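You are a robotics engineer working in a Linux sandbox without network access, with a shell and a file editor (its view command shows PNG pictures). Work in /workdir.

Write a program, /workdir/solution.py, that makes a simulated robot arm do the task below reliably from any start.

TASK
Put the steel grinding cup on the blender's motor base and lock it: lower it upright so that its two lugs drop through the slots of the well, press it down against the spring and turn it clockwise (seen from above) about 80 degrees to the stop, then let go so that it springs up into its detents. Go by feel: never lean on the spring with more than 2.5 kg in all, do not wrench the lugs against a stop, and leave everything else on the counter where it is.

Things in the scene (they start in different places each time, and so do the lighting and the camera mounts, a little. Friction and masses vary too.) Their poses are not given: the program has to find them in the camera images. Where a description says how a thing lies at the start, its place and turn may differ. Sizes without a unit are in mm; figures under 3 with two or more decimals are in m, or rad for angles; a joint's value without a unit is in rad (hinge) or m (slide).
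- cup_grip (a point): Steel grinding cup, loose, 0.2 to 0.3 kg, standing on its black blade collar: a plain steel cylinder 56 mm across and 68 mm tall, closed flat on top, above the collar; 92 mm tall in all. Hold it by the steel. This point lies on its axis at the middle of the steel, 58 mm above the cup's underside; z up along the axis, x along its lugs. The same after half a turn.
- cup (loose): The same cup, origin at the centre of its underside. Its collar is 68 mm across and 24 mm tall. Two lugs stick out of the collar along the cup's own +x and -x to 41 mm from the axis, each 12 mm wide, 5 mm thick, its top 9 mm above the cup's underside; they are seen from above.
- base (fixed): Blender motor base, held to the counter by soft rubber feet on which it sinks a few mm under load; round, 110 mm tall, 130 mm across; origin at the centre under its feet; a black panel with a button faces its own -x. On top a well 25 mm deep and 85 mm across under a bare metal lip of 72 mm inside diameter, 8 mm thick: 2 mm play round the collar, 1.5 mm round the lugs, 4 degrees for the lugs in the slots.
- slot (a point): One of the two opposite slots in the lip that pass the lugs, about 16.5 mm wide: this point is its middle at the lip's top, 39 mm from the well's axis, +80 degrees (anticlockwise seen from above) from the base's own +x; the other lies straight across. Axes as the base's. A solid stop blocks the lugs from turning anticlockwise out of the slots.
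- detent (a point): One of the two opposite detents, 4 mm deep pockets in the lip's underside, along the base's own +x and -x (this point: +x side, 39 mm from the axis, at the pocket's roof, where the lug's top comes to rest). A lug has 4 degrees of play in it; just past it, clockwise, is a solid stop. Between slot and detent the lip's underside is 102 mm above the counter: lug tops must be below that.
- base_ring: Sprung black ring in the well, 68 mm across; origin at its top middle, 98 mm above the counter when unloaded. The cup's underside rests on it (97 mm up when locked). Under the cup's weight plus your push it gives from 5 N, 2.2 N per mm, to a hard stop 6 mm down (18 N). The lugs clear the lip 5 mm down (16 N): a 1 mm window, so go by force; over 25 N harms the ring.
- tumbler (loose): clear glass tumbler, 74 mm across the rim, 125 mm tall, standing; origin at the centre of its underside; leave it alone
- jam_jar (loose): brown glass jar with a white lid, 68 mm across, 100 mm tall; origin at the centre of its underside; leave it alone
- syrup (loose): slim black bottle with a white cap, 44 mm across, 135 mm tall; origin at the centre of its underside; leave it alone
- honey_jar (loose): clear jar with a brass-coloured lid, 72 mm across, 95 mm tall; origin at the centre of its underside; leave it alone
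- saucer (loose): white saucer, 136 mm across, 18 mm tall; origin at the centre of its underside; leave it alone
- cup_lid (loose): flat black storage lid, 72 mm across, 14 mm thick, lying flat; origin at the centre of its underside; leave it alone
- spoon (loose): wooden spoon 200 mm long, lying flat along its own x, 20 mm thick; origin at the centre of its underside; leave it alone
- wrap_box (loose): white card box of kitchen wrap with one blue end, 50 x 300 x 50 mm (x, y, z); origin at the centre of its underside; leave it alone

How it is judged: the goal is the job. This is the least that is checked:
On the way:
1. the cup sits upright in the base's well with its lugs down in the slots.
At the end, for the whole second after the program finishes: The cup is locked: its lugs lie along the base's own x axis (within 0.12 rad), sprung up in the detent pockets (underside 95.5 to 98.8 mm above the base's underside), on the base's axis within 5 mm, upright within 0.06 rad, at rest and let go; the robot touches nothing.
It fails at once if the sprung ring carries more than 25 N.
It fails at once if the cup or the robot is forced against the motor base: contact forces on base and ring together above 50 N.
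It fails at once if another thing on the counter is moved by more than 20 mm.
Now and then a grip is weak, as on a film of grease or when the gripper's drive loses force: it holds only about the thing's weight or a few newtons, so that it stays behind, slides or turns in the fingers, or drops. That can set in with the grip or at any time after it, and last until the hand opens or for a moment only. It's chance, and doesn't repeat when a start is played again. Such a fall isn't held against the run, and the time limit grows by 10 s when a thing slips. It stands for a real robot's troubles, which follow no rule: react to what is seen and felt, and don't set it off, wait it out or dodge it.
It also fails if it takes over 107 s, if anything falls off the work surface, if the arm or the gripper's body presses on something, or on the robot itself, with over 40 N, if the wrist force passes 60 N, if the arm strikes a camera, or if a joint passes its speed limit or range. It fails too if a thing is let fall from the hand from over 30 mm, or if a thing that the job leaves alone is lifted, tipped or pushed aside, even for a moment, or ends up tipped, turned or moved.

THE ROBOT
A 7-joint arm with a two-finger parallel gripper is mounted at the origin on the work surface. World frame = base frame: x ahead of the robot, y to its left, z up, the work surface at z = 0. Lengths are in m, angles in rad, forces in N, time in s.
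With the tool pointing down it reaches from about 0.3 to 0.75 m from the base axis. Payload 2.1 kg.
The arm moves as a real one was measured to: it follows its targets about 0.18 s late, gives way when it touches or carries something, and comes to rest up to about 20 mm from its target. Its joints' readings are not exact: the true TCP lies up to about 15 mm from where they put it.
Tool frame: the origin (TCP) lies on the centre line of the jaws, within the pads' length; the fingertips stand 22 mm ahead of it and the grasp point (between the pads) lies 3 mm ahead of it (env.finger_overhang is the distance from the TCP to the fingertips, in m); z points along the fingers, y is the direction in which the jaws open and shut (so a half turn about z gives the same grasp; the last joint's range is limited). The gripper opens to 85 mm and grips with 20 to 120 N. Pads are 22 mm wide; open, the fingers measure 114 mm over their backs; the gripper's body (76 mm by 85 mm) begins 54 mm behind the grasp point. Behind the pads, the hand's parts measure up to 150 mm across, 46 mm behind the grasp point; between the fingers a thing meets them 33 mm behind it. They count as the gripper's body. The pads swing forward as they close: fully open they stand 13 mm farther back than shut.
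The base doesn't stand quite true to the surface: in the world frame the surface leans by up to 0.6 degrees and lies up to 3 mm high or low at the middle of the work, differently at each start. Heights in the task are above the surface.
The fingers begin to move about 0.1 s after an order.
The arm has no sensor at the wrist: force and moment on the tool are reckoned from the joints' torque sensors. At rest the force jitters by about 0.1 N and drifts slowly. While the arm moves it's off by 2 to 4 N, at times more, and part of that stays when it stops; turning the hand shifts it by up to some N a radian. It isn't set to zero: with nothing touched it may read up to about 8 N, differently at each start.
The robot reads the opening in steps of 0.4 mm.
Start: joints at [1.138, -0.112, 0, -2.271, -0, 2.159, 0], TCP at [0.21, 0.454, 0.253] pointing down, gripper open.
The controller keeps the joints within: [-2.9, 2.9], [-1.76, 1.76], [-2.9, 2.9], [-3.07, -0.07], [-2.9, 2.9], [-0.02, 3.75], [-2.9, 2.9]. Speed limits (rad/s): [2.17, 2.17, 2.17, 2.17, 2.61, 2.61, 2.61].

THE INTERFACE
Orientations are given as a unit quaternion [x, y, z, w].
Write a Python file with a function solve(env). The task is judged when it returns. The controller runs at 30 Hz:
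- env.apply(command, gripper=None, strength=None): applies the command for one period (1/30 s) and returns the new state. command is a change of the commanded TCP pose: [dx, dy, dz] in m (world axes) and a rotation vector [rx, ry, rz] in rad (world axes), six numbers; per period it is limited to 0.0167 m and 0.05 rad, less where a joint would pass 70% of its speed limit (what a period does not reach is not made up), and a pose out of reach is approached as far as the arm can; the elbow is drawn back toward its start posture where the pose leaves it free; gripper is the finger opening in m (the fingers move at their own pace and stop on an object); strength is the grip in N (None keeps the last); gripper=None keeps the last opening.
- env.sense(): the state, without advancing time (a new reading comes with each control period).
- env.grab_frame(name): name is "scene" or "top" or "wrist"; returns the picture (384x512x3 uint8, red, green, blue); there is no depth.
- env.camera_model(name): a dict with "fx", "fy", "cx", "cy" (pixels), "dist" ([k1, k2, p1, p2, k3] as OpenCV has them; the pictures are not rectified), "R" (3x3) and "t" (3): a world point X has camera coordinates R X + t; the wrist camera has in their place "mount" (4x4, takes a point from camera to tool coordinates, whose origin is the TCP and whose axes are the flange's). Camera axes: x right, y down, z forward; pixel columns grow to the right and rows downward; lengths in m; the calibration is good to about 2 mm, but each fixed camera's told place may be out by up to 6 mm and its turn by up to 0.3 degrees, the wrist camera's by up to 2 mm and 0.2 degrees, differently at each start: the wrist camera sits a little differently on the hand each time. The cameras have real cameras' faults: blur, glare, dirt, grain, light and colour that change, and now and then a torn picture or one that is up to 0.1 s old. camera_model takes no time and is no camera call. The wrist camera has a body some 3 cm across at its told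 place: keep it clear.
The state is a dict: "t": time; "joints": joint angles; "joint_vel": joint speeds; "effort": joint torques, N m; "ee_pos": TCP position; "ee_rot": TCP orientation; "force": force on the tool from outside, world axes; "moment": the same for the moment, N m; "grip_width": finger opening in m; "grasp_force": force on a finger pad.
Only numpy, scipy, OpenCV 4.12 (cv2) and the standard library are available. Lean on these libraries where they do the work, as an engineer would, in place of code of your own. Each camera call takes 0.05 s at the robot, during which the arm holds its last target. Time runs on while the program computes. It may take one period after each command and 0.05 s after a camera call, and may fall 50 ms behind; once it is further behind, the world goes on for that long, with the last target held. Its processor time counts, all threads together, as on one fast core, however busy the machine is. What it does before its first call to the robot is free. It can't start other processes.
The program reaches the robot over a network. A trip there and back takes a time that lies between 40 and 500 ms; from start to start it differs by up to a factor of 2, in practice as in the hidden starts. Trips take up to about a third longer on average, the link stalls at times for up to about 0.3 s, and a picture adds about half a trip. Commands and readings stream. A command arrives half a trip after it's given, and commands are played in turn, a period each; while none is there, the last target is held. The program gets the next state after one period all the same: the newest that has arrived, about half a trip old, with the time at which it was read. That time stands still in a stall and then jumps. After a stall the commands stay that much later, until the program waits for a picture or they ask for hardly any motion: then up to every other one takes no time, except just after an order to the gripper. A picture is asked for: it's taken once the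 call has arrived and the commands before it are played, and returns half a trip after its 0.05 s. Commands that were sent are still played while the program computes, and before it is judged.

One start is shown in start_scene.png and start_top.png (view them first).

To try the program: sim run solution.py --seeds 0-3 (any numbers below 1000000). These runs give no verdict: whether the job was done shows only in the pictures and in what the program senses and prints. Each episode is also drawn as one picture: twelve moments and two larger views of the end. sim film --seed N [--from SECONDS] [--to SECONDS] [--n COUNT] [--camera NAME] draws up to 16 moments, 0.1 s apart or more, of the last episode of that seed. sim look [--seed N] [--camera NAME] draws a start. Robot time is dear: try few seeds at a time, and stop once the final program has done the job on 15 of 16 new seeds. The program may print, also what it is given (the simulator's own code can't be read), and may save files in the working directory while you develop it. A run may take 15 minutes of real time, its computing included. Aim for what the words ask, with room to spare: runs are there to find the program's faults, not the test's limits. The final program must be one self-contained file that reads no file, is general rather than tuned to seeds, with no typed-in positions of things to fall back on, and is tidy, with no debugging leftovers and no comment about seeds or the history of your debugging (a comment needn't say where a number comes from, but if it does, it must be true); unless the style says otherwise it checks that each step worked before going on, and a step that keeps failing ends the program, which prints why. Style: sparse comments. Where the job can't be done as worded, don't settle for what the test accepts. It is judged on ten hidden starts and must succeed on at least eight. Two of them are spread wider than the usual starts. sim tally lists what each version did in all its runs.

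View /workdir/start_scene.png

View /workdir/start_top.png

```bash
cd /workdir; ls -la; sim --help; sim run --help; sim look --help; sim film --help; nproc; python3 -V
```

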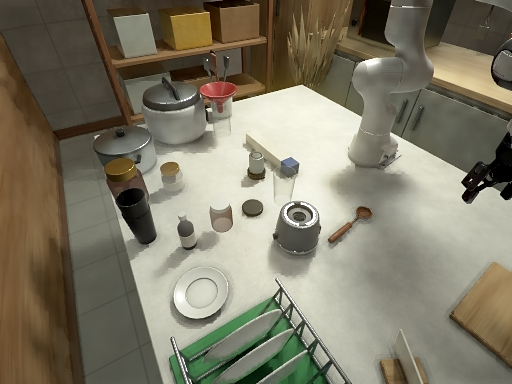

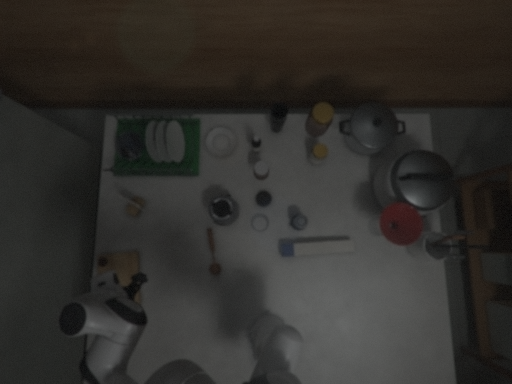

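```text
total 484
drwxr-xr-x  3 agent agent   4096 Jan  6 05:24 .
drwxr-xr-x 23 root  root    4096 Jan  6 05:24 ..
drwxr-xr-x  2 agent agent   4096 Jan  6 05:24 pics
-rw-r--r--  1 agent agent 261580 Jan  1  1970 start_scene.png
-rw-r--r--  1 agent agent 219299 Jan  1  1970 start_top.png
usage: sim [-h] {run,look,film,tally} ...

positional arguments:
  {run,look,film,tally}

options:
  -h, --help            show this help message and exit
usage: sim run [-h] [--seeds SEEDS] [--film] program

positional arguments:
  program

options:
  -h, --help     show this help message and exit
  --seeds SEEDS
  --film
usage: sim look [-h] [--seed SEED] [--camera CAMERA]

options:
  -h, --help       show this help message and exit
  --seed SEED
  --camera CAMERA
usage: sim film [-h] [--seed SEED] [--from START] [--to STOP] [--n N]
                [--camera CAMERA]

options:
  -h, --help       show this help message and exit
  --seed SEED
  --from START
  --to STOP
  --n N
  --camera CAMERA
4
Python 3.13.15
```

```bash
cd /workdir; for s in 0 1 2 3; do for c in scene top wrist; do sim look --seed $s --camera $c; done; done; ls pics; sim tally; python3 -c "import cv2,scipy,numpy;print(cv2.__version__,scipy.__version__,numpy.__version__)"; python3 -c "import matplotlib"
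```

```text
picture: /workdir/pics/look_1.png
picture: /workdir/pics/look_2.png
picture: /workdir/pics/look_3.png
picture: /workdir/pics/look_4.png
picture: /workdir/pics/look_5.png
picture: /workdir/pics/look_6.png
picture: /workdir/pics/look_7.png
picture: /workdir/pics/look_8.png
picture: /workdir/pics/look_9.png
picture: /workdir/pics/look_10.png
picture: /workdir/pics/look_11.png
picture: /workdir/pics/look_12.png
look_1.png
look_10.png
look_11.png
look_12.png
look_2.png
look_3.png
look_4.png
look_5.png
look_6.png
look_7.png
look_8.png
look_9.png
no runs yet
4.12.0 1.16.1 2.3.5
Traceback (most recent call last):
  File "<string>", line 1, in <module>
    import matplotlib
ModuleNotFoundError: No module named 'matplotlib'
```

```bash
cd /workdir; python3 -c "
import cv2,numpy as np
im=[cv2.imread(f'pics/look_{i}.png') for i in range(1,13)]
print(im[0].shape)
cv2.imwrite('m.png',np.vstack([np.hstack(im[3*i:3*i+3]) for i in range(4)]))"
```

View /workdir/m.png

```text
(384, 512, 3)
```

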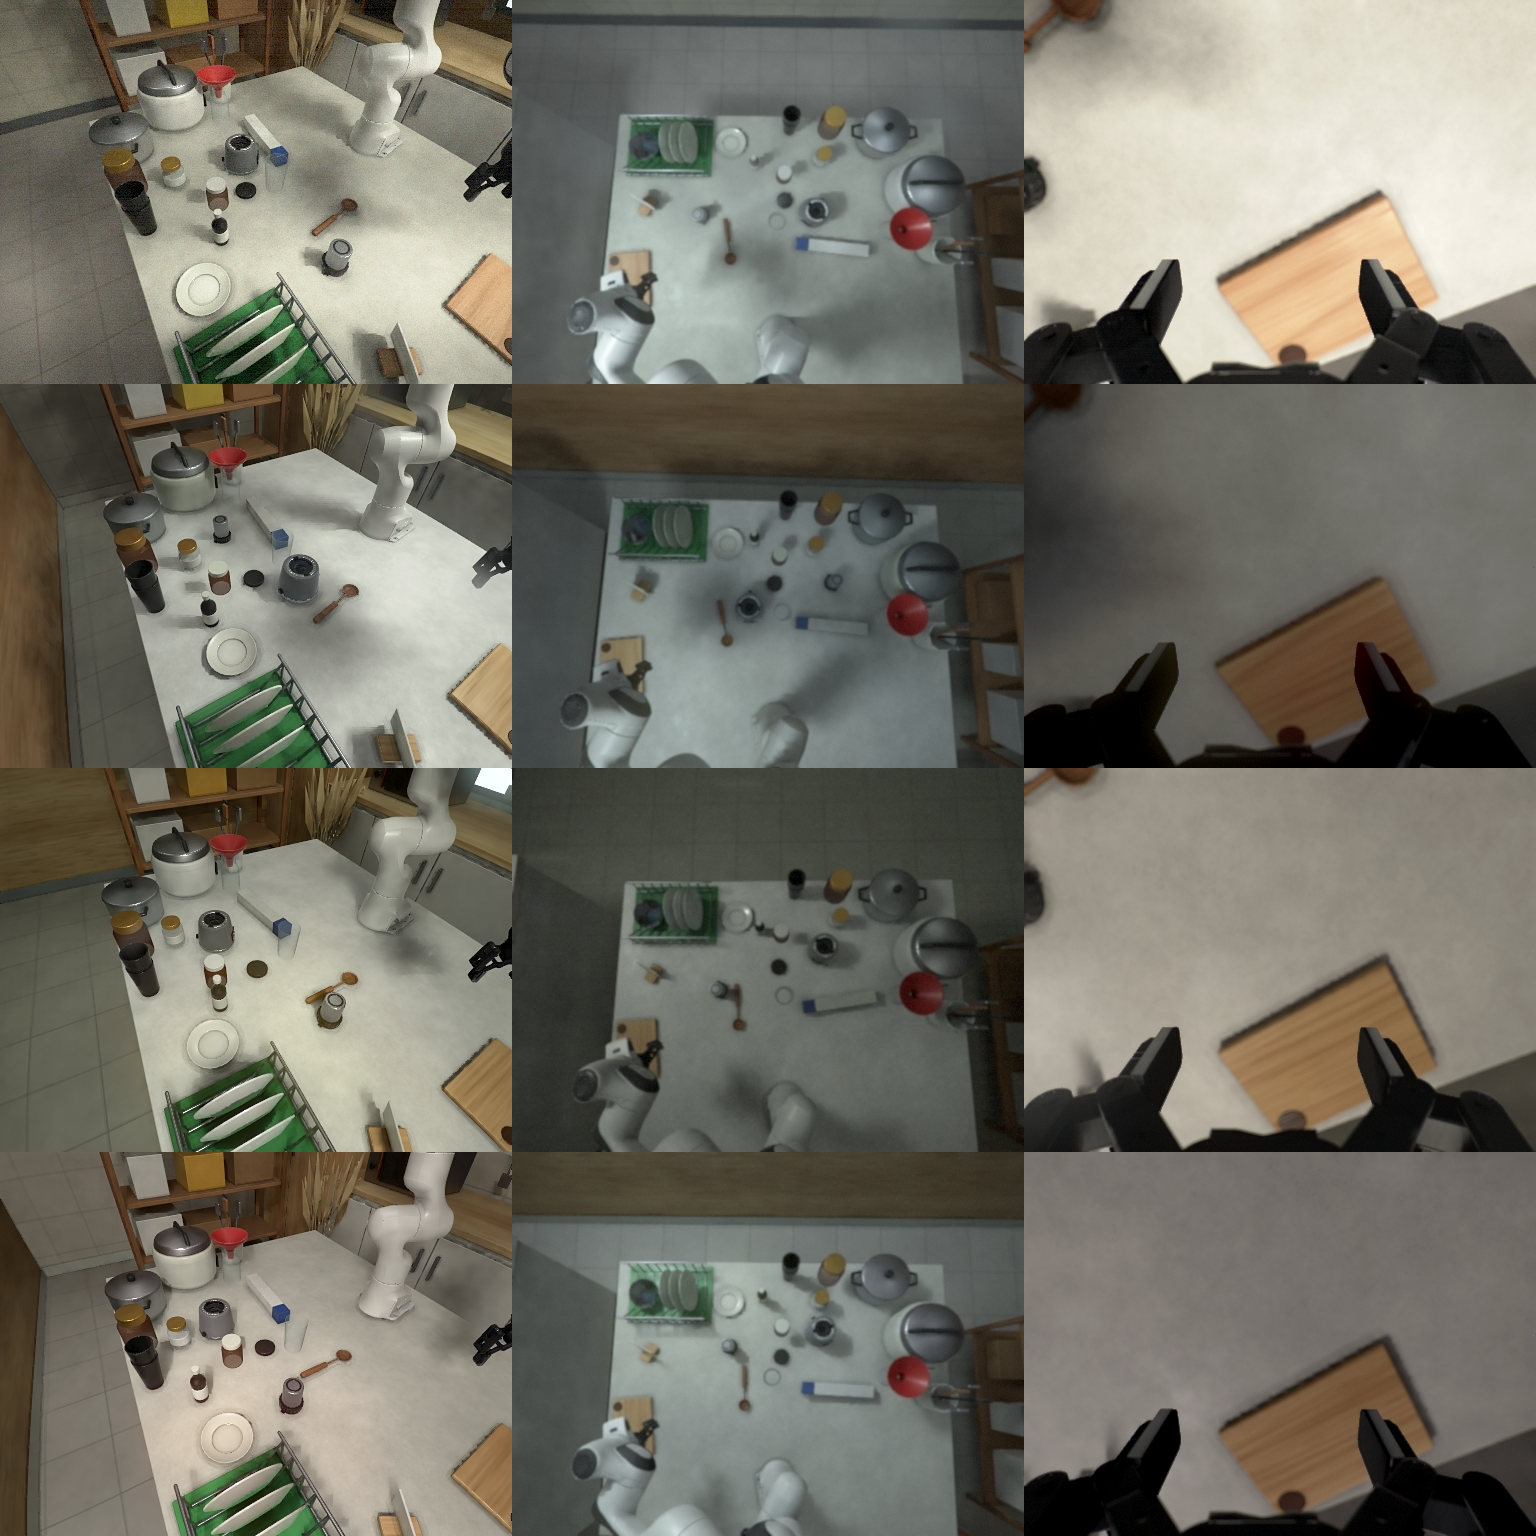

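```bash
cd /workdir; mkdir -p d; cat > probe1.py <<'E'
import numpy as np, cv2, pickle, os, time
from scipy.spatial.transform import Rotation as Rot
def solve(env):
    np.set_printoptions(precision=4,suppress=True)
    s=env.sense(); print(s); print(env.finger_overhang, [a for a in dir(env) if a[0]!='_'])
    cams={n:env.camera_model(n) for n in('scene','top','wrist')}; print(cams)
    D={'cams':cams,'shots':[],'log':[]}
    for n in('scene','top'): D[n]=env.grab_frame(n)
    P=np.array(s['ee_pos']); R=Rot.from_quat(s['ee_rot'])
    def move(p,r,T):
        nonlocal P,R
        n=int(T*30); dp=np.array(p)-P; dr=(r*R.inv()).as_rotvec()
        u=np.linspace(0,1,n+1); u=np.diff(u*u*u*(10-15*u+6*u*u))
        for k in u:
            P=P+dp*k
            s=env.apply(np.r_[dp*k,dr*k]); D['log'].append((P.copy(),s))
        R=r
        for i in range(30):
            s=env.apply(np.zeros(6)); D['log'].append((P.copy(),s))
        im=env.grab_frame('wrist'); s2=env.sense()
        D['shots'].append((im,s2)); print(s2['t'],P,np.array(s2['ee_pos'])-P,(Rot.from_quat(s2['ee_rot'])*R.inv()).as_rotvec(),np.array(s2['joints']),np.array(s2['force']),np.array(s2['moment']))
    print(R.as_matrix())
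    R0=Rot.from_euler('z',-1.138)*R
    move([.42,.2,.3],R0,2.5)
    move([.42,0,.3],R0,1.5)
    move([.42,-.2,.3],R0,1.5)
    move([.52,-.15,.22],R0,1.5)
    move([.52,.15,.22],R0,1.5)
    pickle.dump(D,open('d/p1_%d.pkl'%len(os.listdir('d')),'wb'))
E
sim run probe1.py --seeds 0; ls d
```

```text
seed 0: ran (16.86 s)
  peaks (forces smoothed over 0.04 s; joint_speed as a share of its limit): {'wrist_N': 1.4, 'joint_speed': 0.28}
  printed:
    {'t': 0.0, 'joints': array([ 1.138 , -0.1057,  0.    , -2.2705, -0.    ,  2.1591,  0.    ]), 'joint_vel': array([-0.0009,  0.0004, -0.0006,  0.0004,  0.0002,  0.001 ,  0.0002]), 'effort': array([  0.594 , -29.6179,   0.4321,  23.5705,   0.8442,   1.9589,
            -0.1896]), 'ee_pos': array([0.2096, 0.4536, 0.2505]), 'ee_rot': array([ 0.8424,  0.5388, -0.0024,  0.0015]), 'force': array([ 2.515 ,  3.2756, -5.3872]), 'moment': array([ 0.4026, -0.6512, -0.2092]), 'grasp_force': 0.0, 'grip_width': 0.08523800000000001}
    0.022 ['PlanningError', 'apply', 'camera_model', 'finger_overhang', 'grab_frame', 'sense']
    {'scene': {'fx': 271.40000000000003, 'fy': 270.664, 'cx': 253.12399999999997, 'cy': 185.908, 'dist': array([ 0.057, -0.05 ,  0.   ,  0.   ,  0.   ]), 'R': array([[-0.8602,  0.5099,  0.0097],
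           [ 0.3652,  0.6292, -0.6862],
           [-0.356 , -0.5867, -0.7274]]), 't': array([ 0.4605, -0.1664,  1.124 ])}, 'top': {'fx': 279.46666666666664, 'fy': 279.46666666666664, 'cx': 258.61466666666666, 'cy': 194.7, 'dist': array([0., 0., 0., 0., 0.]), 'R': array([[ 0.011 , -0.9999, -0.0053],
           [-0.9891, -0.0101, -0.1467],
           [ 0.1466,  0.0069, -0.9892]]), 't': array([0.0325, 0.5727, 1.1649])}, 'wrist': {'fx': 314.064, 'fy': 313.24, 'cx': 253.82800000000003, 'cy': 194.172, 'dist': array([-0.0511,  0.0548, -0.    ,  0.0004, -0.0177]), 'mount': array([[ 0.0001,  0.9455,  0.3256, -0.0831],
           [-1.    ,  0.0001,  0.    , -0.0043],
           [-0.    , -0.3256,  0.9455, -0.1214],
           [ 0.    ,  0.    ,  0.    ,  1.    ]])}}
    [[ 0.4194  0.9078 -0.0023]
     [ 0.9078 -0.4194 -0.0051]
     [-0.0056  0.     -1.    ]]
    4.3083 [0.42 0.2  0.3 ] [-0.0009 -0.0003 -0.0036] [ 0.0047 -0.0139  0.0161] [ 0.5927 -0.2718 -0.1394 -2.3235 -0.0416  2.0633  0.4616] [ 8.6034 -1.3797 -6.7175] [-0.5447 -1.3068 -0.4195]
    7.0833 [0.42 0.   0.3 ] [ 0.0058 -0.0006 -0.0019] [-0.0153 -0.0026 -0.0151] [ 0.2087 -0.3886 -0.1863 -2.4212 -0.0954  2.0332  0.0942] [ 8.3338 -0.8356 -6.8934] [-0.4178 -1.2359 -0.3808]
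    9.925 [ 0.42 -0.2   0.3 ] [-0.007   0.0033 -0.0016] [-0.0066  0.007  -0.0144] [-0.1978 -0.2861 -0.2255 -2.3228 -0.0829  2.0332 -0.3624] [ 7.9764 -2.0595 -5.6855] [-0.6408 -1.1846 -0.3997]
    12.7167 [ 0.52 -0.15  0.22] [-0.0072  0.0008 -0.0019] [-0.0056  0.008   0.0227] [-0.2216  0.037  -0.0585 -2.1882 -0.0089  2.2137 -0.2974] [ 7.5118 -1.3499 -6.9655] [-0.6046 -1.1746 -0.3853]
    15.4833 [0.52 0.15 0.22] [-0.0064 -0.0027 -0.0013] [-0.0038  0.0017  0.0166] [ 0.1294  0.0353  0.1514 -2.1899 -0.0089  2.2166  0.2695] [ 6.9896 -2.3291 -6.0777] [-0.7091 -1.1243 -0.359 ]
seed 0 drawn, picture: /workdir/pics/film_1_0.png
1 run
p1_0.pkl
```

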